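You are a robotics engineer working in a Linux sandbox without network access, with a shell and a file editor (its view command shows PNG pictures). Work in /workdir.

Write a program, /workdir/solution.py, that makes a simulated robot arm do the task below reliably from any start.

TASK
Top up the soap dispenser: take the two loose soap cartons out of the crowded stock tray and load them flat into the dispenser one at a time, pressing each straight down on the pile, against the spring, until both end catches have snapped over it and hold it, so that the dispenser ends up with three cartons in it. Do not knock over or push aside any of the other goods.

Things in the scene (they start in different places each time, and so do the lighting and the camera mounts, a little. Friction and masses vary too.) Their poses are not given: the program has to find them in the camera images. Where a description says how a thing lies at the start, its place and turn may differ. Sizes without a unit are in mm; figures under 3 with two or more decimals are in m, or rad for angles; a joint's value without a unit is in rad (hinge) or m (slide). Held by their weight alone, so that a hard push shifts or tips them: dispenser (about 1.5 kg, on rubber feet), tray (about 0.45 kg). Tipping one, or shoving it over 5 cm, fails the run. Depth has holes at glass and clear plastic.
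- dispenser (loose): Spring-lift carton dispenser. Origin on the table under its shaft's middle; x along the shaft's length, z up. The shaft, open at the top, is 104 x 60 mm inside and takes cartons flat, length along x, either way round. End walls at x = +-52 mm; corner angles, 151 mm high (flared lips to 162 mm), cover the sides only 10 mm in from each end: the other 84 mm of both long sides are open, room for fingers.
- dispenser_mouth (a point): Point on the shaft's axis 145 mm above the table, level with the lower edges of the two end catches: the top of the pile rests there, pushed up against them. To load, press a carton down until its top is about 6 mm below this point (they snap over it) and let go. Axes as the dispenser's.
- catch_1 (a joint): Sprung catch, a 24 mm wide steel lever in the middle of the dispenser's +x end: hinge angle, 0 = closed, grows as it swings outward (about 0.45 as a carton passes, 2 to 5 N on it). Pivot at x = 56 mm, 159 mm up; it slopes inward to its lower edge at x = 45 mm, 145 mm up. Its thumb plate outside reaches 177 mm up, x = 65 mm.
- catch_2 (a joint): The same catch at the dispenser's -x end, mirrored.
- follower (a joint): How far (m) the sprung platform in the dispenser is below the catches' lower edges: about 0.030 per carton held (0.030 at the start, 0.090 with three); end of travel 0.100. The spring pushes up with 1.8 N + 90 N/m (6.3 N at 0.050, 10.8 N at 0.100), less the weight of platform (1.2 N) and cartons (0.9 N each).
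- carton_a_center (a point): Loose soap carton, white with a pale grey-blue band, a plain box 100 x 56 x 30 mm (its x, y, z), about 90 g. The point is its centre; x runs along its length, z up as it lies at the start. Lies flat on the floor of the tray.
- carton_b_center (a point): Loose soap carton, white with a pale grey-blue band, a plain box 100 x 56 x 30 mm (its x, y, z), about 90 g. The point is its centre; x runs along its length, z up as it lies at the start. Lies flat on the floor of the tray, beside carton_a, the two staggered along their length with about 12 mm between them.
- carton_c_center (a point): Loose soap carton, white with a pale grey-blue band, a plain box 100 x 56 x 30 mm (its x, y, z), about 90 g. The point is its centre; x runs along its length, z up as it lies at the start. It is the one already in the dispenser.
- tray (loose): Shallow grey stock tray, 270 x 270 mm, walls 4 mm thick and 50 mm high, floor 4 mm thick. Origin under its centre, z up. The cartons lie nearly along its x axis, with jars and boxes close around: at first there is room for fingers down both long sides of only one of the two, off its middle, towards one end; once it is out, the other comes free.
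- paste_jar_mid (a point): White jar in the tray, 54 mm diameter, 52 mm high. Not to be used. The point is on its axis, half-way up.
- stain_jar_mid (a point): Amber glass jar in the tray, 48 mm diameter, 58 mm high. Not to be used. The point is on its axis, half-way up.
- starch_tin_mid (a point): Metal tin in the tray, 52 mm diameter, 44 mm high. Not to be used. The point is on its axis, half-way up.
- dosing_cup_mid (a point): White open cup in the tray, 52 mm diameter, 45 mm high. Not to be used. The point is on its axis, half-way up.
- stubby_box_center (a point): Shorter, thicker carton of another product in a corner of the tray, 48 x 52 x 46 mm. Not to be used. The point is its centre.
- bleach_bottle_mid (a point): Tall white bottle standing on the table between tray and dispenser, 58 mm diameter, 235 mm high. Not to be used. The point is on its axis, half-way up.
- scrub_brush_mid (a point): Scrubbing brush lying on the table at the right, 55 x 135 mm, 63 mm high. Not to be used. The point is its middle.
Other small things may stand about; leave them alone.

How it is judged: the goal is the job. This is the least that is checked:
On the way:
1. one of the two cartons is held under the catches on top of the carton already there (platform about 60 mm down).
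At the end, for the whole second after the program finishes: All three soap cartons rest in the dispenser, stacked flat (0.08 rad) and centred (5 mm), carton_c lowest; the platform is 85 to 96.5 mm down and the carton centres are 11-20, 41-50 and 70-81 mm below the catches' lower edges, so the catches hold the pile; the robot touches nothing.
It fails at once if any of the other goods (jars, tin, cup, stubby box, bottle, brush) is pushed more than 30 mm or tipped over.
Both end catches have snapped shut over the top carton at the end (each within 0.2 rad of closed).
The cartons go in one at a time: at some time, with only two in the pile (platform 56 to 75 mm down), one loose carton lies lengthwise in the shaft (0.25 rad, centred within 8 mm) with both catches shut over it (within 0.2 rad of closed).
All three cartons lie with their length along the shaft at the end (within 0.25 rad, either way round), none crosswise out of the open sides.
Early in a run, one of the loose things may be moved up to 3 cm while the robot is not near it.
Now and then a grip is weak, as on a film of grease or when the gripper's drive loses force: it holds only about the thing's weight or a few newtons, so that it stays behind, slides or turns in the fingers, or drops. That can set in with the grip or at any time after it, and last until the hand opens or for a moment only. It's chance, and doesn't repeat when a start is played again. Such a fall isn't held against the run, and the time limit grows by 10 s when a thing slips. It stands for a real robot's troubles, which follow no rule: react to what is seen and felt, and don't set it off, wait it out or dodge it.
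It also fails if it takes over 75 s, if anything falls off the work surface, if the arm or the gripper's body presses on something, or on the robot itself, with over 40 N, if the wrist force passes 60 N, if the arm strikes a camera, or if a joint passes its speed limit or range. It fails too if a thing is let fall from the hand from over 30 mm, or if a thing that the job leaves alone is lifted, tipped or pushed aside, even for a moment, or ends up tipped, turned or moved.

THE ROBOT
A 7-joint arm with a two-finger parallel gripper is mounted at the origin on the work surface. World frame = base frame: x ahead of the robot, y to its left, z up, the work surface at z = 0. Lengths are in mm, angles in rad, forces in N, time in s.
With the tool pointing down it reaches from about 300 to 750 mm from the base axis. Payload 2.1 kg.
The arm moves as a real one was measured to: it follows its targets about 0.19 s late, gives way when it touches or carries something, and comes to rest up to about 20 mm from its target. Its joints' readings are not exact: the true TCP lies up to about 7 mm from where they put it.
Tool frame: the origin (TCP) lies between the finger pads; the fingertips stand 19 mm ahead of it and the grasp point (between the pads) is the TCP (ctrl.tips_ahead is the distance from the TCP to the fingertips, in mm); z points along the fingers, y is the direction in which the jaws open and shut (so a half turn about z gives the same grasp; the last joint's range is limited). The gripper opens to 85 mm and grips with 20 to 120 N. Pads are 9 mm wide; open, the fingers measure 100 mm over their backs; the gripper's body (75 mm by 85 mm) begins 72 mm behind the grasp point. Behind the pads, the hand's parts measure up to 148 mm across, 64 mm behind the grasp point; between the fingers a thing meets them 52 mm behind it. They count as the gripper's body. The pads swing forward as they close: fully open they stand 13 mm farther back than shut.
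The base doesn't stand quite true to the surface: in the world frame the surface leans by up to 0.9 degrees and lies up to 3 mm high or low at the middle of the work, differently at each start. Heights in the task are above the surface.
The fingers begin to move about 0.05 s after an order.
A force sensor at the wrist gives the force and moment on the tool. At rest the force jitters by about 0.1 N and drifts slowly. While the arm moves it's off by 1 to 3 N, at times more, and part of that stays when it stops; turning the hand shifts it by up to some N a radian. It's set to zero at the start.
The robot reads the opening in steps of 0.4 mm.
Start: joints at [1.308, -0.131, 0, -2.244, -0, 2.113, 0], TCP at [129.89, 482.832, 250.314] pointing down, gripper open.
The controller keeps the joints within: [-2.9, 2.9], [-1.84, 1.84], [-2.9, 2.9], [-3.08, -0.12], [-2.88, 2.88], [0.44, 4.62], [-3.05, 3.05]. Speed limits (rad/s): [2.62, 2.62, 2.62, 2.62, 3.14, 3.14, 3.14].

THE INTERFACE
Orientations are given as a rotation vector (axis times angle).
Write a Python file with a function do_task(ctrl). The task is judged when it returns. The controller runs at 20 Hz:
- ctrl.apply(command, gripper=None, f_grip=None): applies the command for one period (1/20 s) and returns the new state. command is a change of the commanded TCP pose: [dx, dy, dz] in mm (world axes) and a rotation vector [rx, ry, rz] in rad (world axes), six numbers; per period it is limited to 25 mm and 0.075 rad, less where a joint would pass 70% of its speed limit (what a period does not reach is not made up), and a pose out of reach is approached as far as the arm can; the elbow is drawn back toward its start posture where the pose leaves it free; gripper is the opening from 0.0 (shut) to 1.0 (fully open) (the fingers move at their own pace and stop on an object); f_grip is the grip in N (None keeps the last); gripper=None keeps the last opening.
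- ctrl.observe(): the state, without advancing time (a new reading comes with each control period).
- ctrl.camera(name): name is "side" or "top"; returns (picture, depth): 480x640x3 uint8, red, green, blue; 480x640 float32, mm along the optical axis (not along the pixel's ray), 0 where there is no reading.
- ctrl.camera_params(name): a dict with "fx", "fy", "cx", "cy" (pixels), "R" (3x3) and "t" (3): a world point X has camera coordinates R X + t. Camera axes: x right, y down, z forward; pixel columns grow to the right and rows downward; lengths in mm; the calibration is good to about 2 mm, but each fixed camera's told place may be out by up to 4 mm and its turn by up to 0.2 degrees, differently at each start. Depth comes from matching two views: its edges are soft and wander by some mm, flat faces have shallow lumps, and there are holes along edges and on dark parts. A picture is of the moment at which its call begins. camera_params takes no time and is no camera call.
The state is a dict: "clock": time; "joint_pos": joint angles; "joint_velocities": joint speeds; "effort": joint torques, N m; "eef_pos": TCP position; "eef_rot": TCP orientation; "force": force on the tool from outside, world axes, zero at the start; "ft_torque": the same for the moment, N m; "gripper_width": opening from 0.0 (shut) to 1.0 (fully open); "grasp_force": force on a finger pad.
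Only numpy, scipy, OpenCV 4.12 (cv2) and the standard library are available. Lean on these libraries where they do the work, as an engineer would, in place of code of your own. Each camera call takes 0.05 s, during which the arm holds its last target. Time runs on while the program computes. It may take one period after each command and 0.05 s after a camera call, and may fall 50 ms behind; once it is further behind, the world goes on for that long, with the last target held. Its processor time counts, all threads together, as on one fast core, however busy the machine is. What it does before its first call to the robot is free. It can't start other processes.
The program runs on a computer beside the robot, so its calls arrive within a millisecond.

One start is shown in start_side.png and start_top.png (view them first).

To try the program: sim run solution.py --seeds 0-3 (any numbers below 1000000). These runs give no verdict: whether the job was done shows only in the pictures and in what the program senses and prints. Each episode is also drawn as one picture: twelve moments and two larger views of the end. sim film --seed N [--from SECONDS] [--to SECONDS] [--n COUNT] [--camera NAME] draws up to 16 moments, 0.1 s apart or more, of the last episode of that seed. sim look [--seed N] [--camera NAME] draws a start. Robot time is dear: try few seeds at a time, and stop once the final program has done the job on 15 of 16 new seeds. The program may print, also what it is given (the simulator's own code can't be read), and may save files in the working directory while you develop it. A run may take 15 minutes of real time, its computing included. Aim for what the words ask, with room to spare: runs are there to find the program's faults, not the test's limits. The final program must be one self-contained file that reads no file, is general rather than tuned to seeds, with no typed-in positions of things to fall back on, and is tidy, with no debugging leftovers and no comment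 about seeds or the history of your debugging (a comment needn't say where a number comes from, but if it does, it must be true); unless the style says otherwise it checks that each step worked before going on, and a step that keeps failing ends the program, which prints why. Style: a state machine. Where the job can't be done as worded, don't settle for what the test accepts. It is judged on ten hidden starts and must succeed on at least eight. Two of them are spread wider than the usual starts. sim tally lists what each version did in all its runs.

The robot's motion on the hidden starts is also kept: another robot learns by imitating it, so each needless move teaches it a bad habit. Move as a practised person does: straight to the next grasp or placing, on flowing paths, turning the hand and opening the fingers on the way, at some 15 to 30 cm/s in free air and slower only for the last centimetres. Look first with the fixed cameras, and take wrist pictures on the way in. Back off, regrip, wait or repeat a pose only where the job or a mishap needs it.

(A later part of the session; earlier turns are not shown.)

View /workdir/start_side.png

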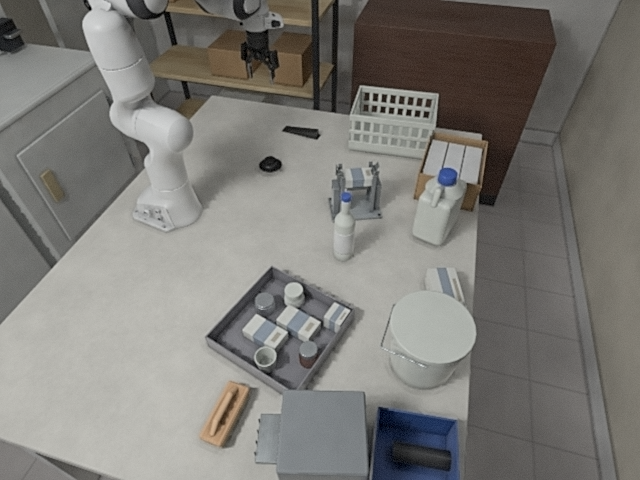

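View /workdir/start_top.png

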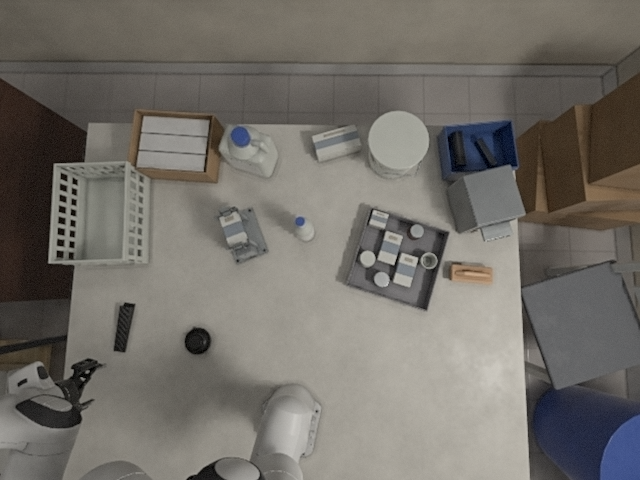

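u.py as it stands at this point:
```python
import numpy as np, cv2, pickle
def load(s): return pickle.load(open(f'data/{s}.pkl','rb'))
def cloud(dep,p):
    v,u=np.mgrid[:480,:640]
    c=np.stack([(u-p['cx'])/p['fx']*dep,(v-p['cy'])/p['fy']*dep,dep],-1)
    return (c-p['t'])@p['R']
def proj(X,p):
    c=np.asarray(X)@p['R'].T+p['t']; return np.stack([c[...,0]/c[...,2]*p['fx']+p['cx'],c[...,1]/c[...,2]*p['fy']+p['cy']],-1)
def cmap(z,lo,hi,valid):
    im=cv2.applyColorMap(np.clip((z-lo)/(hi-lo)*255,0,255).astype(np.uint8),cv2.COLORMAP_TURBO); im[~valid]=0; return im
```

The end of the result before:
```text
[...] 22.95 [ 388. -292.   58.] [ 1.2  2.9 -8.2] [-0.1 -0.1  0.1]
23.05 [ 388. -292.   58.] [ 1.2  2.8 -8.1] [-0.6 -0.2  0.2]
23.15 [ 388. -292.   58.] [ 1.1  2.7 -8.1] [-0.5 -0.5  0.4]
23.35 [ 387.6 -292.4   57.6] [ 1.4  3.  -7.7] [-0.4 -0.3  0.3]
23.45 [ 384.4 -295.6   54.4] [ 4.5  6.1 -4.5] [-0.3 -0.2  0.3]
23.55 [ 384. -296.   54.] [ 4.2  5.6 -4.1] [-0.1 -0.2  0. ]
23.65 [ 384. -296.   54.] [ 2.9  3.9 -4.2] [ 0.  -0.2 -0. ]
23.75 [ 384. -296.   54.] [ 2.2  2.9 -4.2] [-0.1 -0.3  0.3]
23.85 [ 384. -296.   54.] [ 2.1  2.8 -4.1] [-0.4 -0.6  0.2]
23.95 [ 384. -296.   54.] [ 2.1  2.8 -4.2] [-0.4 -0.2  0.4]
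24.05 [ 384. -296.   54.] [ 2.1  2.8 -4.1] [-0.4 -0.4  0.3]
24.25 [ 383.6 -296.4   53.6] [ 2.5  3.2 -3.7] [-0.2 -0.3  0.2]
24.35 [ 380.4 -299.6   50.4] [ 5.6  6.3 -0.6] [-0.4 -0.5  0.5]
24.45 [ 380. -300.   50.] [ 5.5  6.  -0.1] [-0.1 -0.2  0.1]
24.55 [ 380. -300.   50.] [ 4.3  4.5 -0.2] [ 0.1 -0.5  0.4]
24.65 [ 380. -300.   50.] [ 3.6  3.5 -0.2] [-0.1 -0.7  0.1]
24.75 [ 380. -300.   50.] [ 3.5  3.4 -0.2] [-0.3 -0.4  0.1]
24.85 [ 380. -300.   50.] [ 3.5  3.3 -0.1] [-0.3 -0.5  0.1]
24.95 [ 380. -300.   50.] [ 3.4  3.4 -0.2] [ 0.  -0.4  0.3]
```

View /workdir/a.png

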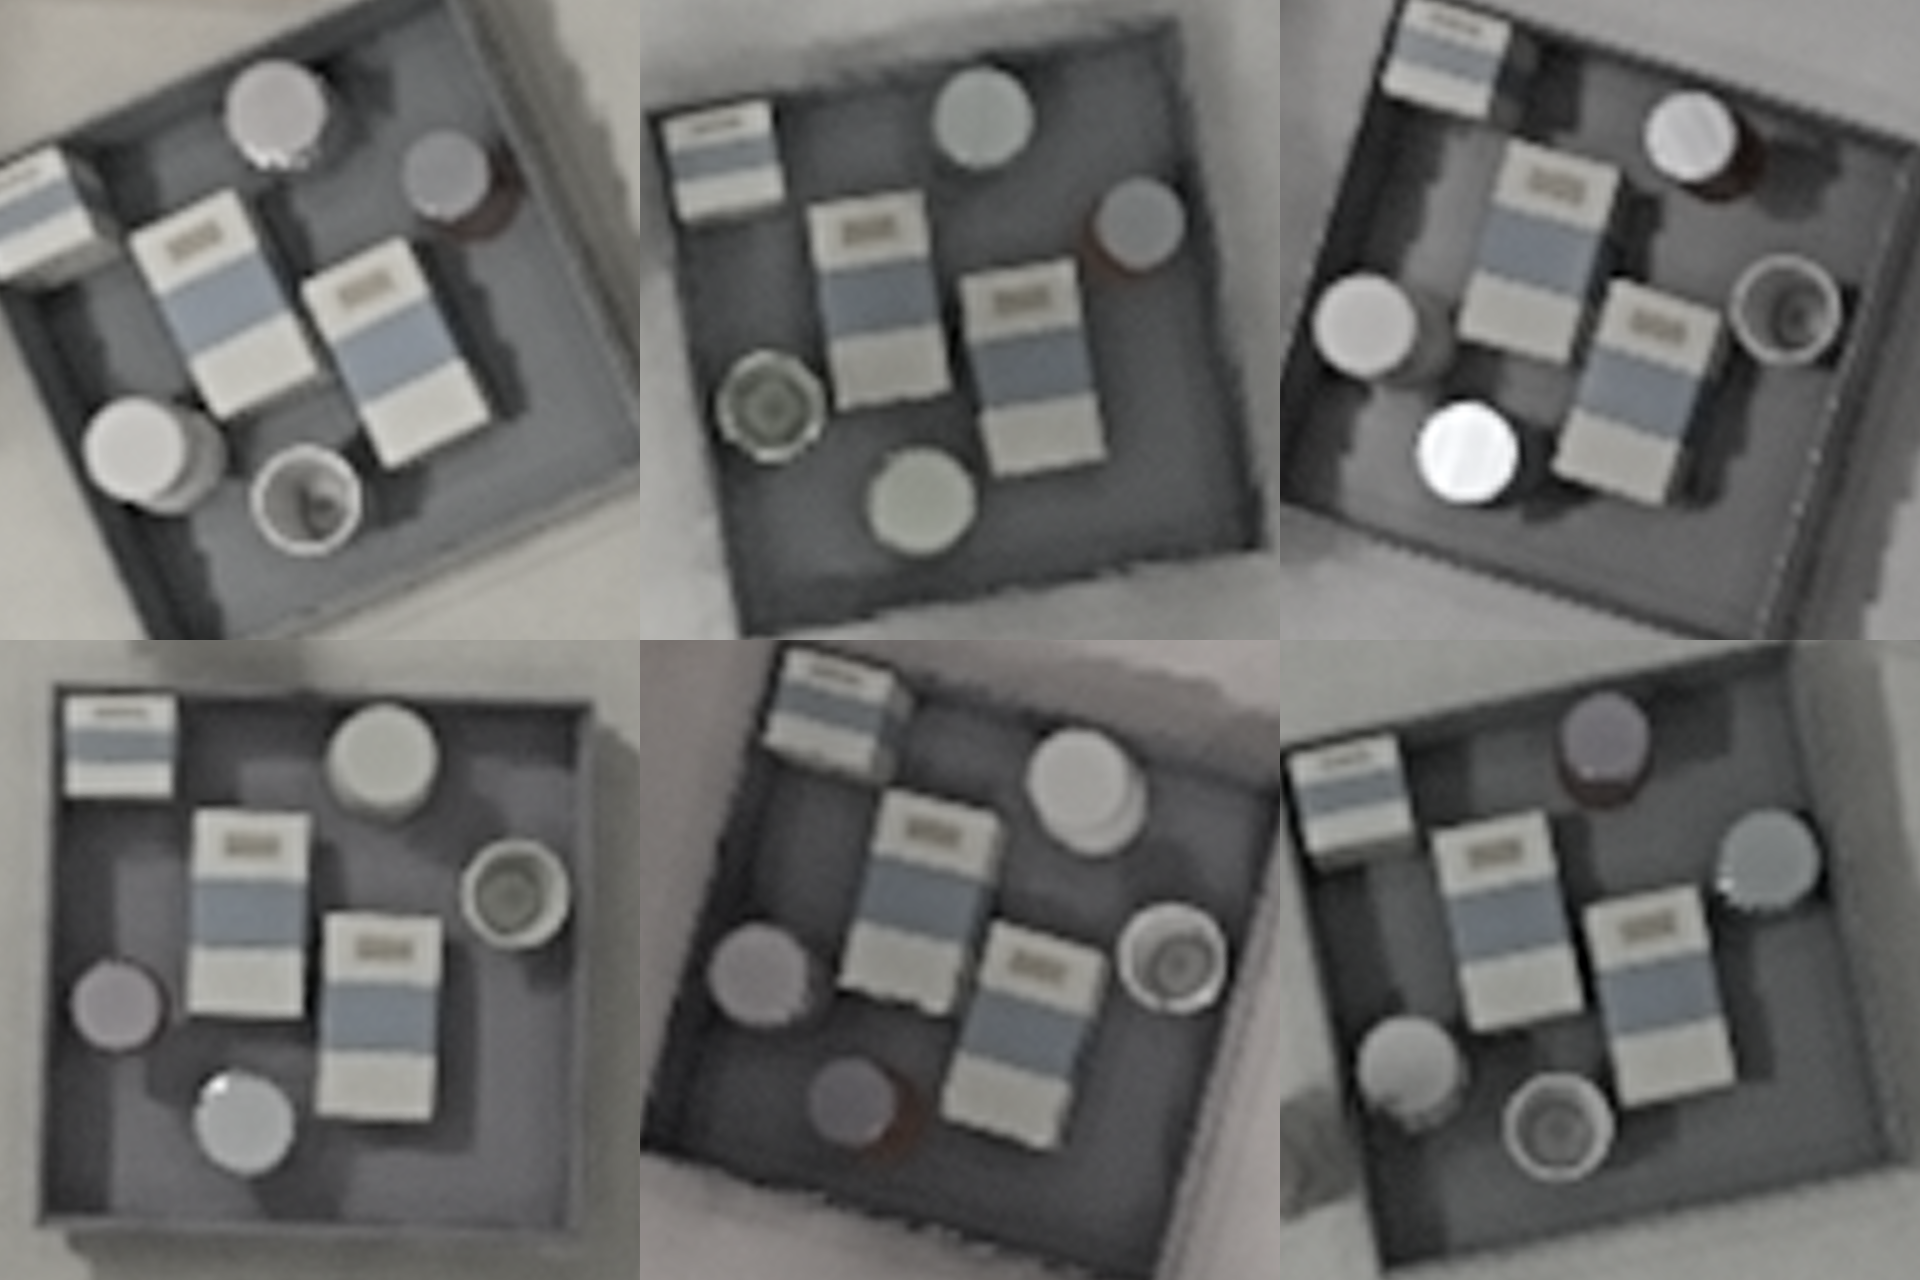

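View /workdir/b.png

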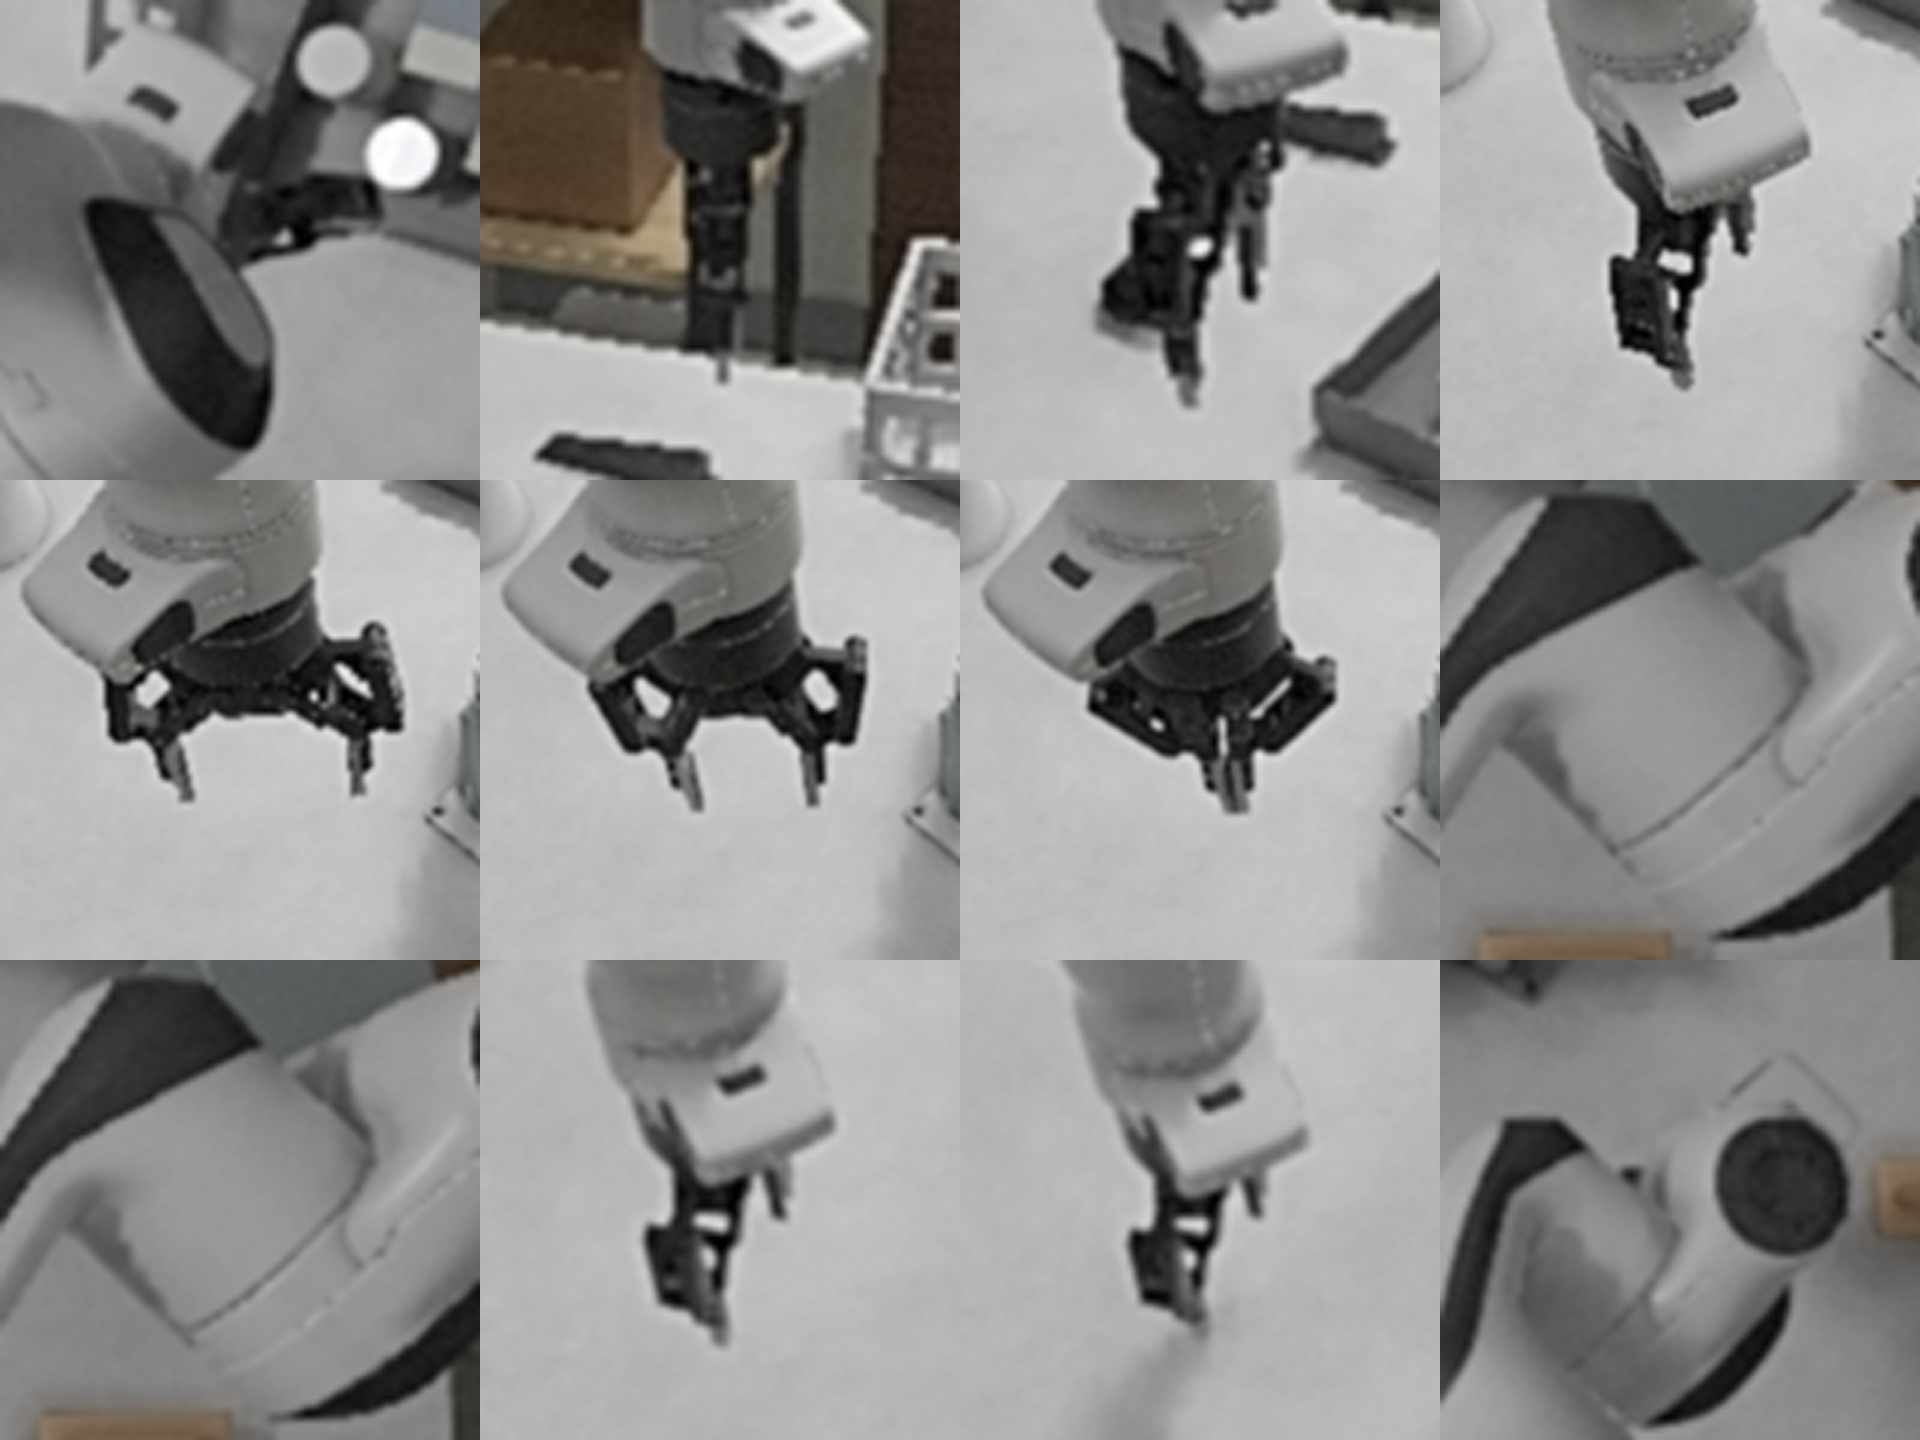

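```bash
cd /workdir; cat > armmodel.py <<'E'
import numpy as np, pickle
from scipy.spatial.transform import Rotation as Ro
from scipy.optimize import least_squares
DH=[(0,.333,0),(0,0,-1),(0,.316,1),(.0825,0,1),(-.0825,.384,-1),(0,0,1),(.088,0,1)]
def frames(q):
    T=np.eye(4);o=[]
    for (a,d,al),t in zip(DH,q):
        ca,sa=np.cos(al*np.pi/2),al;c,s=np.cos(t),np.sin(t)
        T=T@np.array([[c,-s,0,a],[s*ca,c*ca,-sa,-d*sa],[s*sa,c*sa,ca,d*ca],[0,0,0,1]]);o.append(T)
    return np.array(o)
def jac(F,p): z=F[:,:3,2];return np.vstack([np.cross(z,p-F[:,:3,3]).T,z.T])
log,_,_=pickle.load(open('data/probe.pkl','rb'))
s=log[50][2];F=frames(s['joint_pos'])[-1];T=np.eye(4);T[:3,:3]=Ro.from_rotvec(s['eef_rot']).as_matrix();T[:3,3]=s['eef_pos']/1e3
TOOL=np.linalg.inv(F)@T
MS=[2.9,2.9,2.2,2.6,2.3,1.8,1.7];CM=[(0,0,-.03),(0,-.07,.03),(.04,0,-.03),(-.04,.06,0),(0,.03,-.1),(.06,-.04,-.01),(0,0,.13)]
def kin(q):
    F=frames(q);T=F[-1]@TOOL;M=np.diag([.3,.3,.3,.3,.1,.1,.1])
    for i in range(7):
        J=jac(F,(F[i]@np.r_[CM[i],1])[:3]);J[:,i+1:]=0;M=M+MS[i]*J[:3].T@J[:3]+.008*J[3:].T@J[3:]
    return T,jac(F,T[:3,3]),jac(F,(F[-1]@[0,0,.107,1])[:3]),M
Q0=np.array([1.308,-.131,0,-2.244,0,2.113,0])
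def ik(q,P,r,kn=.05):
    for i in range(3):
        F=frames(q);T=F[-1]@TOOL;J=jac(F,T[:3,3]);Ji=np.linalg.pinv(J)
        q=q+Ji@np.r_[P/1e3-T[:3,3],(Ro.from_rotvec(r)*Ro.from_matrix(T[:3,:3]).inv()).as_rotvec()]+(i==0)*kn*(np.eye(7)-Ji@J)@(Q0-q)
    return q
KQ=np.array([40,30,50,25,35,25,10.]);DQ=np.array([4,6,5,5,3,2,1.])
def step(X,q,v,hist,k,W=None):
    _,J,Jf,M=k;dt=.01;E=np.exp(X)
    A=Jf[:3].T@Jf[:3];B=Jf[3:].T@Jf[3:];e=lambda i:E[:,i,None,None]
    K=e(0)*A+e(1)*B+e(2)*np.diag(KQ);D=e(3)*A+e(4)*B+e(5)*np.diag(DQ);Mm=e(6)*M;H=Mm+dt*D;f=E[:,7:14]*dt
    for j in range(5):
        a=(j+.5)*dt-E[:,14:15];qd=hist[0]+sum((hist[i+1]-hist[i])*np.clip((a+.05*(2-i))/.05+.5,0,1) for i in range(3))
        b=np.einsum('nij,nj->ni',Mm,v)+dt*(np.einsum('nij,nj->ni',K,qd-q)+X[:,15:16]*Jf[2]+(0 if W is None else J.T@W))
        v=v.copy()
        for it in range(5):
            for i in range(7):
                r=b[:,i]-(H[:,i]*v).sum(1)+H[:,i,i]*v[:,i];v[:,i]=np.sign(r)*np.maximum(abs(r)-f[:,i],0)/H[:,i,i]
        q=q+dt*v
    return q,v
if __name__=='__main__':
    np.set_printoptions(precision=3,suppress=True,linewidth=160);print(TOOL)
    Q=np.array([l[2]['joint_pos'] for l in log]);ks=[kin(q) for q in Q];print(max(abs(k[0][:3,3]*1e3-l[2]['eef_pos']).max() for k,l in zip(ks,log)))
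    print(Q[[59,119,179,229,330]])
    QD=[ik(Q[min(i+4,len(Q)-1)],l[0],l[1],0) for i,l in enumerate(log)];QD=[QD[0]]*3+QD
    def run(X):
        q=np.tile(Q[0],(len(X),1));v=0*q;o=[]
        for i in range(len(Q)):
            q,v=step(X,q,v,QD[i:i+4],ks[i]);o.append((q-Q[i])@ks[i][1].T*[1e3,1e3,1e3,200,200,200])
        return np.c_[np.concatenate(o,1),3*(X-x0)]
    x0=np.r_[np.log([500,15,1,37,2,1,1,1,1,1,1,.5,.4,.5,.08]),0]
    def jf(x): r=run(np.vstack([x,x+.02*np.eye(16)]));return ((r[1:]-r[0])/.02).T
    r=least_squares(lambda x:run(x[None])[0],x0,jf,max_nfev=20);print(np.exp(r.x),r.x[-1],r.fun[:-16].reshape(-1,6).std(0));np.save('data/arm.npy',r.x)
    E=np.exp(r.x);_,J,Jf,M=ks[119];K=E[0]*Jf[:3].T@Jf[:3]+E[1]*Jf[3:].T@Jf[3:]+E[2]*np.diag(KQ);print(J@np.linalg.inv(K)@J.T*1e3)
E
time python3 armmodel.py
```

```text
[[ 1.     0.    -0.    -0.   ]
 [-0.     1.    -0.    -0.   ]
 [ 0.     0.     1.     0.279]
 [ 0.     0.     0.     1.   ]]
9.094947017729282e-13
[[ 0.822 -0.184 -0.172 -2.182 -0.026  2.016  0.352]
 [ 0.096 -0.424 -0.283 -2.318 -0.141  1.913 -0.108]
 [-0.542  0.376 -0.241 -1.351  0.102  1.727 -0.779]
 [-0.598  0.376 -0.172 -1.347  0.078  1.726  0.492]
 [-0.708  0.06   0.041 -2.407  0.019  2.45  -0.684]]
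[327.774  22.712   0.498  47.765   4.073   0.755   0.925   0.253   0.695   0.261   0.499   0.754   0.481   0.319   0.053   0.235] -1.4469163549038906 [1.049 1.209 1.272 0.512 0.489 2.372]
[[ 2.837  0.039  0.417 -0.624 -5.342  0.114]
 [ 0.039  3.24  -0.086  4.35   0.053  0.576]
 [ 0.417 -0.086  2.376 -0.35  -2.641  0.064]
 [-0.624  4.35  -0.35  24.392 -0.642 -1.898]
 [-5.342  0.053 -2.641 -0.642 26.169  0.32 ]
 [ 0.114  0.576  0.064 -1.898  0.32  36.655]]

real	0m23.110s
user	0m25.796s
sys	0m0.237s
```

```bash
cd /workdir; mkdir -p src; cat > src/0head.py <<'E'
"""Top up the soap dispenser: load the two loose cartons from the tray, one at a time.

Lengths are in mm, angles in rad, forces in N. Poses are 4x4 matrices in the world frame.
The "hand" frame is the tool frame turned half a turn about x, so its z points up like a carton's.
"""
from collections import deque

import cv2
import numpy as np
from scipy import ndimage
from scipy.optimize import least_squares
from scipy.spatial import cKDTree
from scipy.spatial.transform import Rotation

cv2.setNumThreads(1)

PERIOD = 0.05
HALF = np.array([50.0, 28.0, 15.0])  # half sizes of a carton
BAND = 17.0                          # half length of its blue band
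TRAY_FLOOR = 4.0
MOUTH = 145.0                        # height of the top of the pile in the dispenser
DISPENSER_TOP = 177.0
JAW_SPAN = 85.0
FAST, SLOW = 270.0, 70.0             # mm/s in free air, and over the last centimetres


class GiveUp(Exception):
    """The job cannot go on; the message says why."""


# ---------------------------------------------------------------- geometry

def pose(position=(0, 0, 0), yaw=0.0, pitch=0.0, roll=0.0):
    T = np.eye(4)
    T[:3, :3] = Rotation.from_euler("ZYX", [yaw, pitch, roll]).as_matrix()
    T[:3, 3] = position
    return T


def moved(T, shift=(0, 0, 0), turn=(0, 0, 0)):
    """T shifted, and turned about its own origin, both in world axes."""
    out = T.copy()
    out[:3, :3] = Rotation.from_rotvec(turn).as_matrix() @ T[:3, :3]
    out[:3, 3] += shift
    return out


def raised(T, height):
    return moved(T, (0, 0, height))


def difference(A, B):
    """The shift and turn (six numbers, world axes) that take B to A."""
    turn = Rotation.from_matrix(A[:3, :3] @ B[:3, :3].T).as_rotvec()
    return np.r_[A[:3, 3] - B[:3, 3], turn]


def distance(A, B):
    return np.linalg.norm(A[:3, 3] - B[:3, 3])


def to_world(T, points):
    return points @ T[:3, :3].T + T[:3, 3]


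def to_local(T, points):
    return (points - T[:3, 3]) @ T[:3, :3]


def yaw_of(T):
    """Heading, taken from the y axis so that it holds at any pitch."""
    return np.arctan2(-T[0, 1], T[1, 1])


def facing(T, yaw):
    """T or T turned half a turn about its z, whichever heads nearer to yaw."""
    return T if np.cos(yaw_of(T) - yaw) >= 0 else T @ pose(yaw=np.pi)


def box_distance(points, half):
    """Signed distance to a box (or rectangle) centred on the origin."""
    over = np.abs(points) - half
    return np.linalg.norm(np.maximum(over, 0), axis=-1) + np.minimum(over.max(-1), 0)


E
cat > src/2arm.py <<'E'
# ---------------------------------------------------------------- the arm

class Arm:
    """Moves the hand smoothly after a leading pose, making up for joint friction and sag."""

    LINKS = [(0, 0.333, 0), (0, 0, -1), (0, 0.316, 1), (0.0825, 0, 1),
             (-0.0825, 0.384, -1), (0, 0, 1), (0.088, 0, 1)]  # a (m), d (m), quarter twists
    JOINT_STIFFNESS = np.diag([20, 15, 25, 12.5, 17.5, 12.5, 5])
    FLANGE_STIFFNESS = np.diag([330, 330, 330, 23, 23, 23])
    FRICTION = np.array([0.25, 0.7, 0.26, 0.5, 0.75, 0.48, 0.32])
    FRICTION_SHARE = 0.7
    GAIN, INTEGRAL_GAIN = 0.6, 4.0
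    TURN_SPEED = 0.9
    SMOOTHING = np.hanning(10)[1:-1] / np.hanning(10).sum()
    TO_MM = np.array([1e3, 1e3, 1e3, 1, 1, 1])

    def __init__(self, ctrl):
        self.ctrl = ctrl
        self._read(ctrl.observe())
        self.opening, self.grip = JAW_SPAN, 70.0
        self.commanded = self.hand
        self.integral = np.zeros(6)
        self.breakaway = np.zeros(7)
        self.push = np.zeros(6)  # force and moment that the hand is to exert
        self.halt()

    def _read(self, state):
        self.clock = state["clock"]
        self.joints = state["joint_pos"]
        self.force = np.array(state["force"])
        self.width = state["gripper_width"] * JAW_SPAN
        self.squeeze = state["grasp_force"]
        self.hand = moved(pose(state["eef_pos"]), turn=state["eef_rot"]) @ pose(roll=np.pi)

    def _model(self):
        """The TCP's Jacobian, and how far the TCP gives per unit of joint torque."""
        T, frames = np.eye(4), []
        for (a, d, twist), angle in zip(self.LINKS, self.joints):
            T = T @ pose((a, 0, 0), roll=twist * np.pi / 2) @ pose((0, 0, d), angle)
            frames.append(T)
        axes, origins = np.array(frames)[:, :3, 2], np.array(frames)[:, :3, 3]
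        flange, tcp = (np.vstack([np.cross(axes, point - origins).T, axes.T])
                       for point in (origins[-1] + 0.107 * axes[-1], self.hand[:3, 3] / 1e3))
        stiffness = self.JOINT_STIFFNESS + flange.T @ self.FLANGE_STIFFNESS @ flange
        return tcp, self.TO_MM[:, None] * (tcp @ np.linalg.inv(stiffness))

    def halt(self):
        """Drop what is left of the motion and stay here."""
        self.lead = self.expected = self.hand
        self.trail = deque([self.hand] * len(self.SMOOTHING), len(self.SMOOTHING))
        self.wanted = deque([self.hand] * 2, 2)

    def tick(self):
        """Run one control period."""
        self.trail.append(self.lead)
        mean = self.SMOOTHING @ [difference(T, self.lead) for T in self.trail]
        self.wanted.append(moved(self.lead, mean[:3], mean[3:]))
        velocity = difference(self.wanted[1], self.wanted[0]) / PERIOD

        error = difference(self.expected, self.hand)
        limit = np.array([25, 25, 40, 0.15, 0.15, 0.15])
        calm = 1 / (1 + (np.linalg.norm(velocity[:3]) / 150) ** 2)
        self.integral = np.clip(self.integral + calm * self.INTEGRAL_GAIN * PERIOD * error, -limit, limit)
        jacobian, give = self._model()
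        joint_speeds = np.linalg.pinv(jacobian) @ ((velocity + 3 * error) / self.TO_MM)
        self.breakaway = np.clip(self.breakaway + np.clip(joint_speeds / 0.06, -0.6, 0.6), -1, 1)
        torque = self.FRICTION_SHARE * self.FRICTION * self.breakaway + jacobian.T @ self.push
        offset = self.GAIN * error + self.integral + give @ torque

        step = difference(moved(self.wanted[1], offset[:3], offset[3:]), self.commanded)
        step /= max(1, np.linalg.norm(step[:3]) / 24, np.linalg.norm(step[3:]) / 0.07)
        self.commanded = moved(self.commanded, step[:3], step[3:])
        catch_up = 0.27 * difference(self.wanted[0], self.expected)  # the arm's own lag
        self.expected = moved(self.expected, catch_up[:3], catch_up[3:])
        self._read(self.ctrl.apply(step, gripper=self.opening / JAW_SPAN, f_grip=self.grip))

    def step_toward(self, goal, speed):
        """Advance one period toward goal; True once the leading pose is there."""
        gap = difference(goal, self.lead)
        periods = max(np.linalg.norm(gap[:3]) / speed, np.linalg.norm(gap[3:]) / self.TURN_SPEED) / PERIOD
        gap /= max(periods, 1)
        self.lead = moved(self.lead, gap[:3], gap[3:])
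        self.tick()
        return periods <= 1

E
cat > tarm.py <<'E'
exec(open('src/0head.py').read()+open('src/2arm.py').read())
import armmodel as am
np.set_printoptions(precision=2,suppress=True,linewidth=160)
class C:
    def __init__(s,seed):
        r=np.random.default_rng(seed);s.X=np.load('data/arm.npy')[None].copy();s.X[0,7:14]+=r.normal(0,.25,7);s.X[0,:7]+=r.normal(0,.1,7);s.q=am.Q0[None].copy();s.v=0*s.q;s.T=am.kin(am.Q0)[0];s.T[:3,3]*=1e3;s.h=[am.Q0]*4;s.t=0
    def observe(s):
        T=am.frames(s.q[0])[-1]@am.TOOL;return dict(clock=s.t,joint_pos=s.q[0],force=np.zeros(3),gripper_width=1,grasp_force=0,eef_pos=T[:3,3]*1e3,eef_rot=Rotation.from_matrix(T[:3,:3]).as_rotvec())
    def apply(s,c,**k):
        s.T=moved(s.T,c[:3],c[3:]);s.h=s.h[1:]+[am.ik(s.h[-1],s.T[:3,3],Rotation.from_matrix(s.T[:3,:3]).as_rotvec(),.02)];s.q,s.v=am.step(s.X,s.q,s.v,s.h,am.kin(s.q[0]));s.t+=.05;return s.observe()
def t(a):
    Arm.FRICTION_SHARE,Arm.GAIN,Arm.INTEGRAL_GAIN=a;o=[]
    for seed in range(4):
        A=Arm(C(seed))
        for W in([([550,200,100],FAST),([550,200,30],SLOW)],[([550,200,130],FAST),([430,0,220],FAST),([520,-200,220],FAST),([520,-200,175],SLOW)]):
            for p,v in W:
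                g=pose(p,p[1]/500)
                while not A.step_toward(g,v):pass
            e=[]
            for i in range(30):A.tick();e.append(difference(A.hand,g)*[1,1,1,1e3,1e3,1e3])
            o.append(e)
    o=np.sqrt((np.array(o)**2).mean(0));return a,o[2],o[12],o[20:].mean(0)
from multiprocessing import Pool
for r in Pool(4).map(t,[(0,0,0),(0,.6,4),(0,1.2,6),(.7,0,2),(.7,.6,2),(.7,.6,4),(.7,1.2,4),(.7,1.2,6),(1,.6,3),(1,1.2,3),(.7,2,4),(.85,1,2.5)]):print(*r)
E
OMP_NUM_THREADS=1 python3 tarm.py
cat > v4.py <<'E'
from u import *
exec(open('src/0head.py').read())
log,pics,cp=pickle.load(open('data/probe.pkl','rb'))
P=[]
for i in (0,1,2,3,6):
    s,im=pics[i];H=moved(pose(s["eef_pos"]), turn=s["eef_rot"]) @ pose(roll=np.pi)
    L=to_local(H,cloud(im['side'][1],cp['side'])[im['side'][1]>0]);P.append(L[(np.hypot(L[:,0],L[:,1])<150)&(L[:,2]>-30)&(L[:,2]<300)]if i in(1,2,3) else L[:0])
P=np.vstack(P)
for z in range(-20,300,10):
    Q=P[(P[:,2]>=z)&(P[:,2]<z+10)]
    if len(Q)>5:print(z,np.percentile(Q[:,0],[1,99]).round(),np.percentile(Q[:,1],[1,99]).round(),np.percentile(np.hypot(Q[:,0],Q[:,1]),99).round())
E
python3 v4.py
```

```text
(0, 0, 0) [ 5.88  2.56 15.79 17.2  13.98  5.8 ] [ 5.98  2.95  1.71 18.27 17.65  6.57] [ 5.85  2.42  1.66 15.99 17.98  6.93]
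(0, 0.6, 4) [ 0.86  2.95 15.74  0.96 10.9   1.45] [0.83 0.63 0.42 0.93 2.31 0.75] [0.46 0.49 0.27 1.96 0.77 0.72]
(0, 1.2, 6) [ 1.47  1.92 15.28  1.41  3.13  1.34] [0.98 0.99 1.22 2.02 1.38 0.77] [0.63 0.42 0.35 1.39 0.76 1.19]
(0.7, 0, 2) [ 1.88  3.82 13.82  6.24 11.7   2.7 ] [1.   0.54 0.3  2.03 5.69 1.27] [0.54 0.53 0.83 1.61 1.13 0.75]
(0.7, 0.6, 2) [ 1.49  2.7  14.44  1.15  5.05  1.72] [0.95 0.88 0.44 1.89 3.1  0.86] [0.43 0.49 0.49 1.11 1.08 0.73]
(0.7, 0.6, 4) [ 1.28  3.4  14.83  0.97  5.75  1.67] [1.12 0.53 0.71 1.6  1.43 0.72] [0.57 0.26 0.61 1.44 1.02 0.52]
(0.7, 1.2, 4) [ 1.33  2.13 14.53  1.43  1.4   1.3 ] [0.77 0.66 0.93 2.45 1.69 0.28] [0.48 0.34 0.4  1.38 0.68 0.57]
(0.7, 1.2, 6) [ 1.38  2.28 14.41  1.81  0.89  1.44] [1.41 0.91 1.51 3.29 1.55 0.62] [0.91 0.72 0.61 2.45 1.57 1.11]
(1, 0.6, 3) [ 1.05  3.24 14.3   1.19  3.81  1.84] [0.68 0.58 0.95 1.77 1.39 0.51] [0.91 0.37 0.88 1.88 1.05 0.49]
(1, 1.2, 3) [ 1.23  2.2  14.12  1.57  1.29  1.44] [0.66 0.62 1.19 2.47 1.67 0.41] [0.94 0.56 0.67 1.97 0.94 0.56]
(0.7, 2, 4) [ 1.89  1.84 15.16  3.71  1.98  1.76] [0.66 2.15 1.29 3.05 2.39 2.5 ] [0.82 0.74 0.77 2.75 2.05 1.39]
(0.85, 1, 2.5) [ 1.25  2.24 14.21  1.09  1.91  1.51] [0.51 0.73 0.68 1.99 2.15 0.46] [0.54 0.32 0.49 1.45 0.82 0.69]
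-20 [-32.   5.] [-53.  89.] 90.0
-10 [-116.    7.] [-56.  90.] 122.0
0 [-131.   10.] [-52.  76.] 136.0
10 [-94.  12.] [-51.  87.] 111.0
20 [-85.  14.] [-49.  75.] 97.0
30 [-92.  16.] [-62.  89.] 122.0
40 [-34.  18.] [-68.  77.] 81.0
50 [-37.  19.] [-64.  98.] 98.0
60 [-75.  20.] [-64.  75.] 104.0
70 [-36.  19.] [-62.  77.] 78.0
80 [-59.  22.] [-64.  76.] 78.0
90 [-32.  25.] [-63.  76.] 77.0
100 [-13.  27.] [-62.  75.] 75.0
110 [-39.  31.] [-56.  73.] 73.0
120 [-34.  33.] [-37.  43.] 48.0
130 [-35.  37.] [-55.  43.] 93.0
140 [-25.  43.] [-48.  42.] 59.0
150 [-16.  59.] [-72.  44.] 77.0
160 [-28.  67.] [-80.  49.] 83.0
170 [-32.  77.] [-69.  48.] 86.0
180 [-32.  81.] [-73.  49.] 89.0
190 [-22.  82.] [-73.  48.] 90.0
200 [-14.  73.] [-63.  46.] 83.0
210 [-23.  56.] [-44.  47.] 58.0
220 [-55.  48.] [-39.  48.] 113.0
230 [-91.  48.] [-39.  63.] 110.0
240 [-106.   46.] [-58.  97.] 117.0
250 [-113.   45.] [-64. 102.] 125.0
260 [-108.   46.] [-65. 100.] 120.0
270 [-117.   48.] [-65. 106.] 131.0
280 [-109.   48.] [-67. 113.] 128.0
290 [-111.   47.] [-72. 117.] 133.0
```

```bash
cd /workdir; python3 - <<'E'
s=open('src/2arm.py').read()
import re
s=re.sub(r"    FRICTION = .*\n    FRICTION_SHARE.*\n","",s).replace("0.6, 4.0","0.8, 4.0").replace("        self.breakaway = np.zeros(7)\n","")
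a=s.index("        jacobian, give = self._model()");b=s.index("\n        step = difference(moved")
s=s[:a]+"        offset = self.GAIN * error + self.integral + self._compliance() @ self.push\n"+s[b:]
s=s.replace("def _model","def _compliance").replace("The TCP's Jacobian, and how far the TCP gives per unit of joint torque.","How far the TCP gives way per unit of force (N) and moment (N m).").replace("return tcp, self.TO_MM[:, None] * (tcp @ np.linalg.inv(stiffness))","return self.TO_MM[:, None] * (tcp @ np.linalg.solve(stiffness, tcp.T))")
open('src/2arm.py','w').write(s)
E
cat > src/1vis.py <<'E'
# ---------------------------------------------------------------- seeing

def carton_edges():
    """Points on a carton's edges: place, tangent, way to the darker side, face normal, printed?"""
    rows, axes = [], np.eye(3)

    def line(middle, tangent, half_length, darker, normal, printed):
        for s in np.linspace(3 - half_length, half_length - 3, int(half_length / 1.8)):
            rows.append((middle + s * tangent, tangent, darker, normal, printed))

    for k, side, sign in np.ndindex(3, 2, 2):
        normal, sign = (2 * side - 1) * axes[k], 2 * sign - 1
        centre = normal * HALF
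        for i, j in ((k - 1, k - 2), (k - 2, k - 1)):
            line(centre + sign * axes[i] * HALF, axes[j], HALF[j], sign * axes[i], normal, False)
        if k:
            line(centre + sign * BAND * axes[0], axes[3 - k], HALF[3 - k], -sign * axes[0], normal, True)
    return [np.array(column) for column in zip(*rows)]


def carton_faces():
    """Points spread over a carton's faces, and their normals."""
    grid = np.stack(np.meshgrid([-50, -43, -33, -23, -11, -4, 4, 11, 23, 33, 43, 50],
                                [-28, -23, -18, -6, 6, 18, 23, 28], [-15, -9, 0, 9, 15]), -1).reshape(-1, 3)
    normals = np.sign(grid) * (np.abs(grid) == HALF)
    on_face = np.abs(normals).sum(1) == 1
    return grid[on_face].astype(float), normals[on_face].astype(float)


EDGE_POINT, EDGE_TANGENT, EDGE_DARKER, EDGE_NORMAL, EDGE_PRINTED = carton_edges()
FACE_POINT, FACE_NORMAL = carton_faces()


def sample(image, pixels, method=cv2.INTER_LINEAR):
    """Values of a one-channel image at an array of pixel positions."""
    grid = pixels.reshape(-1, pixels.shape[-2], 2).astype(np.float32)
    return cv2.remap(image, grid, None, method).reshape(pixels.shape[:-1])


class Camera:
    def __init__(self, ctrl, name):
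        params = ctrl.camera_params(name)
        self.ctrl, self.name = ctrl, name
        self.focal = np.array([params["fx"], params["fy"]])
        self.middle = np.array([params["cx"], params["cy"]])
        self.pose = pose(-np.array(params["R"]).T @ params["t"])
        self.pose[:3, :3] = np.array(params["R"]).T
        pixels = np.stack(np.meshgrid(np.arange(640), np.arange(480)), -1)
        self.rays = np.dstack([(pixels - self.middle) / self.focal, np.ones((480, 640))]).astype(np.float32)
        self.depth_scale = 1.0
        self.tint = 0.0

    def project(self, points):
        local = to_local(self.pose, points)
        return local[..., :2] / local[..., 2:] * self.focal + self.middle


class View:
    """One picture with its depth."""

    def __init__(self, camera):
        self.camera = camera
        picture, self.depth = camera.ctrl.camera(camera.name)
        red, green, blue = cv2.split(picture.astype(np.float32))
        self.light = 0.6 * red + 0.4 * green
        self.blue = 2 * (blue - red) / (blue + red + 30)

    def cloud(self):
        """The world point of every pixel; pixels without depth fall on the camera itself."""
        local = self.camera.rays * (self.depth * np.float32(self.camera.depth_scale))[..., None]
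        return cv2.transform(local, self.camera.pose[:3])

    def depth_gap(self, points):
        """How far the seen surface lies behind each point (NaN without a reading)."""
        depth = sample(self.depth, self.camera.project(points), cv2.INTER_NEAREST)
        gap = depth * self.camera.depth_scale - to_local(self.camera.pose, points)[..., 2]
        return np.where(depth > 0, gap, np.nan)

    def fronting(self, T, points, normals):
        """Which points of a carton at T lie on faces turned to the camera."""
        sight = to_local(T, self.camera.pose[:3, 3]) - points
        return (sight * normals).sum(1) > 0.4 * np.linalg.norm(sight, axis=1)

    def edges(self, T, reach):
        """Find the edges of a carton near T: Jacobian rows, misses (pixels) and weights."""
        upper = EDGE_NORMAL @ T[2, :3] > 0.6
        white = np.abs(EDGE_POINT[:, 0]) > BAND + 2
        use = self.fronting(T, EDGE_POINT, EDGE_NORMAL) & (EDGE_PRINTED | upper & white)
        points, project = to_world(T, EDGE_POINT[use]), self.camera.project
        pixels = project(points)
        slopes = project(points[:, None] + np.eye(3)) - pixels[:, None]
        tangent, darker = (np.einsum("ni,nij->nj", way[use] @ T[:3, :3].T, slopes)
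                           for way in (EDGE_TANGENT, EDGE_DARKER))
        across = tangent[:, ::-1] * (1, -1) / np.linalg.norm(tangent, axis=1, keepdims=True)
        across *= np.sign((across * darker).sum(1, keepdims=True))

        steps = np.arange(-reach - 0.75, reach + 0.8, 0.25)
        profile = sample(self.light, pixels[:, None] + steps[:, None] * across[:, None], cv2.INTER_CUBIC)
        drop = profile[:, :-6] - profile[:, 6:]
        rows, best = np.arange(len(drop)), drop.argmax(1)
        peak = np.clip(best, 1, drop.shape[1] - 2)
        before, at, after = (drop[rows, peak + i] for i in (-1, 0, 1))
        miss = steps[peak + 3] + 0.125 * (after - before) / np.maximum(2 * at - before - after, 0.01)

        bright, dark = profile[rows, peak], profile[rows, peak + 6]
        hidden = self.depth_gap(points - 4 * EDGE_DARKER[use] @ T[:3, :3].T) < -18
        plausible = np.where(EDGE_PRINTED[use], dark > 0.5 * bright, bright > 0.8 * np.percentile(bright, 80))
        weight = np.clip((at - 6) / 25, 0, 1) * ((peak == best) & plausible & ~hidden)
        pull = np.einsum("nij,nj->ni", slopes, across)
        return np.hstack([pull, np.cross(points - T[:3, 3], pull)]), miss, weight * np.where(EDGE_PRINTED[use], 1, 0.5)

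    def likeness(self, T):
        """How well (0 to 1) colour and depth agree with a carton at T; 0 if it would be hidden."""
        use = self.fronting(T, FACE_POINT, FACE_NORMAL)
        points = to_world(T, FACE_POINT[use])
        gap = self.depth_gap(points)
        seen = ~(gap < -18)
        band = np.abs(FACE_POINT[use, 0]) < BAND
        if seen.mean() < 0.35 or min((seen & band).sum(), (seen & ~band).sum()) < 5:
            return 0.0
        blue = sample(self.blue, self.camera.project(points))
        return max(np.corrcoef(blue[seen], band[seen])[0, 1], 0) * (1 - (gap[seen] > 14).mean())


def fit_carton(views, guess, spread, reach=2.5, ends=True):
    """Fit a carton's edges to the views; spread says how far each of the six numbers may stray."""
    T, stiffness = guess, 1 / np.square(spread)
    for search, tolerance in ((reach, 2), (reach, 1), (1.5, 0.6), (1.25, 0.4), (1.25, 0.3)):
        found = [view.edges(T, search) for view in views]
        jacobian, miss, weight = (np.concatenate(part) for part in zip(*found))
        strayed, step = difference(T, guess), np.zeros(6)
        for _ in range(4):
            weighted = jacobian.T * 4 * weight / (1 + ((miss - jacobian @ step) / tolerance) ** 2) ** 2
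            step = np.linalg.solve(weighted @ jacobian + np.diag(stiffness), weighted @ miss - stiffness * strayed)
        T = moved(T, step[:3], step[3:])
    return T


class Eyes:
    """The two fixed cameras, and what they tell about the table and the cartons."""

    LYING = (10, 10, 0.01, 1e-4, 1e-4, 0.2)  # freedom of a carton lying flat at a known height
    ALIKE = 0.75

    def __init__(self, ctrl):
        self.top, self.side = Camera(ctrl, "top"), Camera(ctrl, "side")
        self.table = np.eye(4)

    def both(self):
        return View(self.top), View(self.side)

    def height(self, points):
        return (points - self.table[:3, 3]) @ self.table[:3, 2]

    def lying(self, position, yaw, top):
        """The pose of a carton lying flat with its top at the given height above the table."""
        T = self.table @ pose(yaw=yaw)
        T[:3, 3] = position
        return raised(T, top - HALF[2] - self.height(position))

    @staticmethod
    def in_reach(cloud):
        return (cloud[..., 0] > 150) & (np.hypot(cloud[..., 0], cloud[..., 1]) < 880) & (np.abs(cloud[..., 2] - 150) < 185)

    def find_table(self, views):
        """Fit the table's plane, and take each camera's depth scale and tint from it."""
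        middle, planes = np.array([500.0, 0.0]), []
        for view in views:
            cloud = view.cloud()[::3, ::3]
            low = self.in_reach(cloud) & (cloud[..., 2] < 30)
            terms, z = np.c_[cloud[low][:, :2] - middle, np.ones(low.sum())], cloud[low][:, 2]
            near = np.ones(len(z), bool)
            for tolerance in (12, 8, 7, 7):
                plane = np.linalg.lstsq(terms[near], z[near], rcond=None)[0]
                near = np.abs(z - terms @ plane) < tolerance
            planes.append(plane)
            view.camera.tint = np.median(view.blue[::3, ::3][low][near])
        slope_x, slope_y, level = np.mean(planes, 0)
        level = np.clip(0.3 * level, -3, 3)  # depth is less sure than the table's stated height
        self.table = pose([*middle, level], pitch=-slope_x, roll=slope_y)
        for view, plane in zip(views, planes):
            above = self.height(view.camera.pose[:3, 3])
            view.camera.depth_scale *= above / (above + level - plane[2])

    def bands(self, view):
        """The world points of each band-sized blue patch."""
        cloud = view.cloud()
        blue = cv2.blur(view.blue, (3, 3)) - view.camera.tint
        mask = ((blue > 0.13) & (blue < 0.45) & self.in_reach(cloud)).astype(np.uint8)
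        _, labels, boxes, _ = cv2.connectedComponentsWithStats(cv2.morphologyEx(mask, cv2.MORPH_OPEN, np.ones((3, 3))))
        return [cloud[y:y + h, x:x + w][labels[y:y + h, x:x + w] == label]
                for label, (x, y, w, h, area) in enumerate(boxes) if label and 35 < area < 1200]

    def search_flat(self, view, position, top):
        """The flat carton that best explains a band seen near position."""
        face = FACE_POINT[FACE_NORMAL[:, 2] > 0]
        band = np.abs(face[:, 0]) < BAND
        yaws = np.arange(-12, 12) * np.pi / 24
        turned = np.array([to_world(self.lying(position, yaw, top), face) for yaw in yaws])
        shifts = np.mgrid[-8:9:4, -8:9:4, 0:1].reshape(3, -1).T
        pixels = view.camera.project(turned[:, None] + shifts[:, None])
        light, blue = np.log(sample(view.light, pixels) + 1), sample(view.blue, pixels)
        score = (light - 3 * blue)[..., ~band].mean(-1) + 3 * blue[..., band].mean(-1)
        i, j = np.unravel_index(score.argmax(), score.shape)
        return fit_carton([view], self.lying(position + shifts[j], yaws[i], top), self.LYING)

    def flat_cartons(self, view, top):
        """All cartons that lie flat with their tops at the given height, likeliest first."""
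        found = []
        for points in self.bands(view):
            points = points[np.abs(self.height(points) - top) < 8]
            while len(points) > 50:
                seed = points[np.linalg.norm(points - points[0], axis=1) < 68].mean(0)
                T = self.search_flat(view, seed, top)
                if view.likeness(T) > self.ALIKE and all(distance(T, other) > 40 for other in found):
                    found.append(T)
                points = points[np.linalg.norm(points - points[0], axis=1) >= 68]
        return sorted(found, key=view.likeness, reverse=True)

    def align_cameras(self, views, cartons):
        """Correct both cameras' places so that they agree on the cartons seen from the top."""
        pairs = [(T, fit_carton(views[1:], T, self.LYING, reach=4)) for T in cartons]
        pairs = np.array([(T[:3, 3], S[:3, 3]) for T, S in pairs if views[1].likeness(S) > self.ALIKE])
        if len(pairs):
            apart = np.median(pairs[:, 0] - pairs[:, 1], axis=0)
            self.top.pose[:3, 3] -= 0.35 * apart
            self.side.pose[:3, 3] += 0.65 * apart


E
cat > tv.py <<'E'
from u import load
import time
exec(open('src/0head.py').read()+open('src/1vis.py').read())
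np.set_printoptions(precision=2,suppress=True,linewidth=160)
class C:
    def __init__(s,d):s.d=d;s.k=0
    def camera(s,n):return s.d[n][s.k]
    def camera_params(s,n):return s.d[n+'_p']
for sd in range(6):
    c=C(load(sd));E=Eyes(c);E.find_table(E.both());print('seed',sd)
    for c.k in range(2):
        t=time.time();V=E.both();t1=time.time();A=E.flat_cartons(V[0],34);t2=time.time();B=E.flat_cartons(V[0],145)
        for T in sorted(A,key=lambda T:T[1,3])+B:
            t3=time.time();S=fit_carton(V[1:],T,E.LYING,4);t4=time.time()
            F=fit_carton(V[1:],S,(10,10,.01,.1,.1,.1))
            print(T[:3,3],round(yaw_of(T),3),difference(S,T)[[0,1,5]]*[1,1,1e3],np.array([V[0].likeness(T),V[1].likeness(S)]),'free',difference(F,S)[3:]*1e3,'dz',np.array([np.nanmedian(v.depth_gap(to_world(X,FACE_POINT[FACE_NORMAL[:,2]>0]))) for v,X in zip(V,(T,S))]))
print(t1-t,t2-t1,t4-t3)
E
OMP_NUM_THREADS=1 python3 tv.py
```

```text
seed 0
[547.08 228.28  22.69] 0.477 [ -5.4    2.25 -44.11] [0.95 0.9 ] free [18.84  8.18  2.95] dz [ 1.15 -3.61]
[571.46 314.19  23.55] 0.444 [-6.52  0.9   1.89] [0.95 0.83] free [ 43.68 -11.62   3.65] dz [0.16 4.92]
[ 524.45 -198.42  129.34] -0.585 [-5.49  1.69  9.66] [0.82 0.87] free [ 8.6  55.61 12.47] dz [ 0.52 -1.52]
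[546.93 228.36  22.71] 0.475 [ -5.26   2.18 -42.04] [0.96 0.9 ] free [18.85  8.85  2.72] dz [ 0.96 -2.7 ]
[571.21 314.04  23.55] 0.454 [ -6.39   0.97 -13.57] [0.96 0.84] free [ 40.82 -24.04   9.86] dz [-0.56  4.11]
[ 524.4  -198.4   129.35] -0.584 [-6.11  2.06  3.4 ] [0.82 0.84] free [14.7  43.27 21.4 ] dz [ 0.4  -0.14]
seed 1
seed 2
seed 3
[ 391.5  -177.81   15.38] -0.03 [  1.85  -1.21 -10.03] [0.94 0.9 ] free [34.42 12.32 -1.64] dz [0.59 1.88]
seed 4
seed 5
0.002092123031616211 0.0049288272857666016 0.004724264144897461
```

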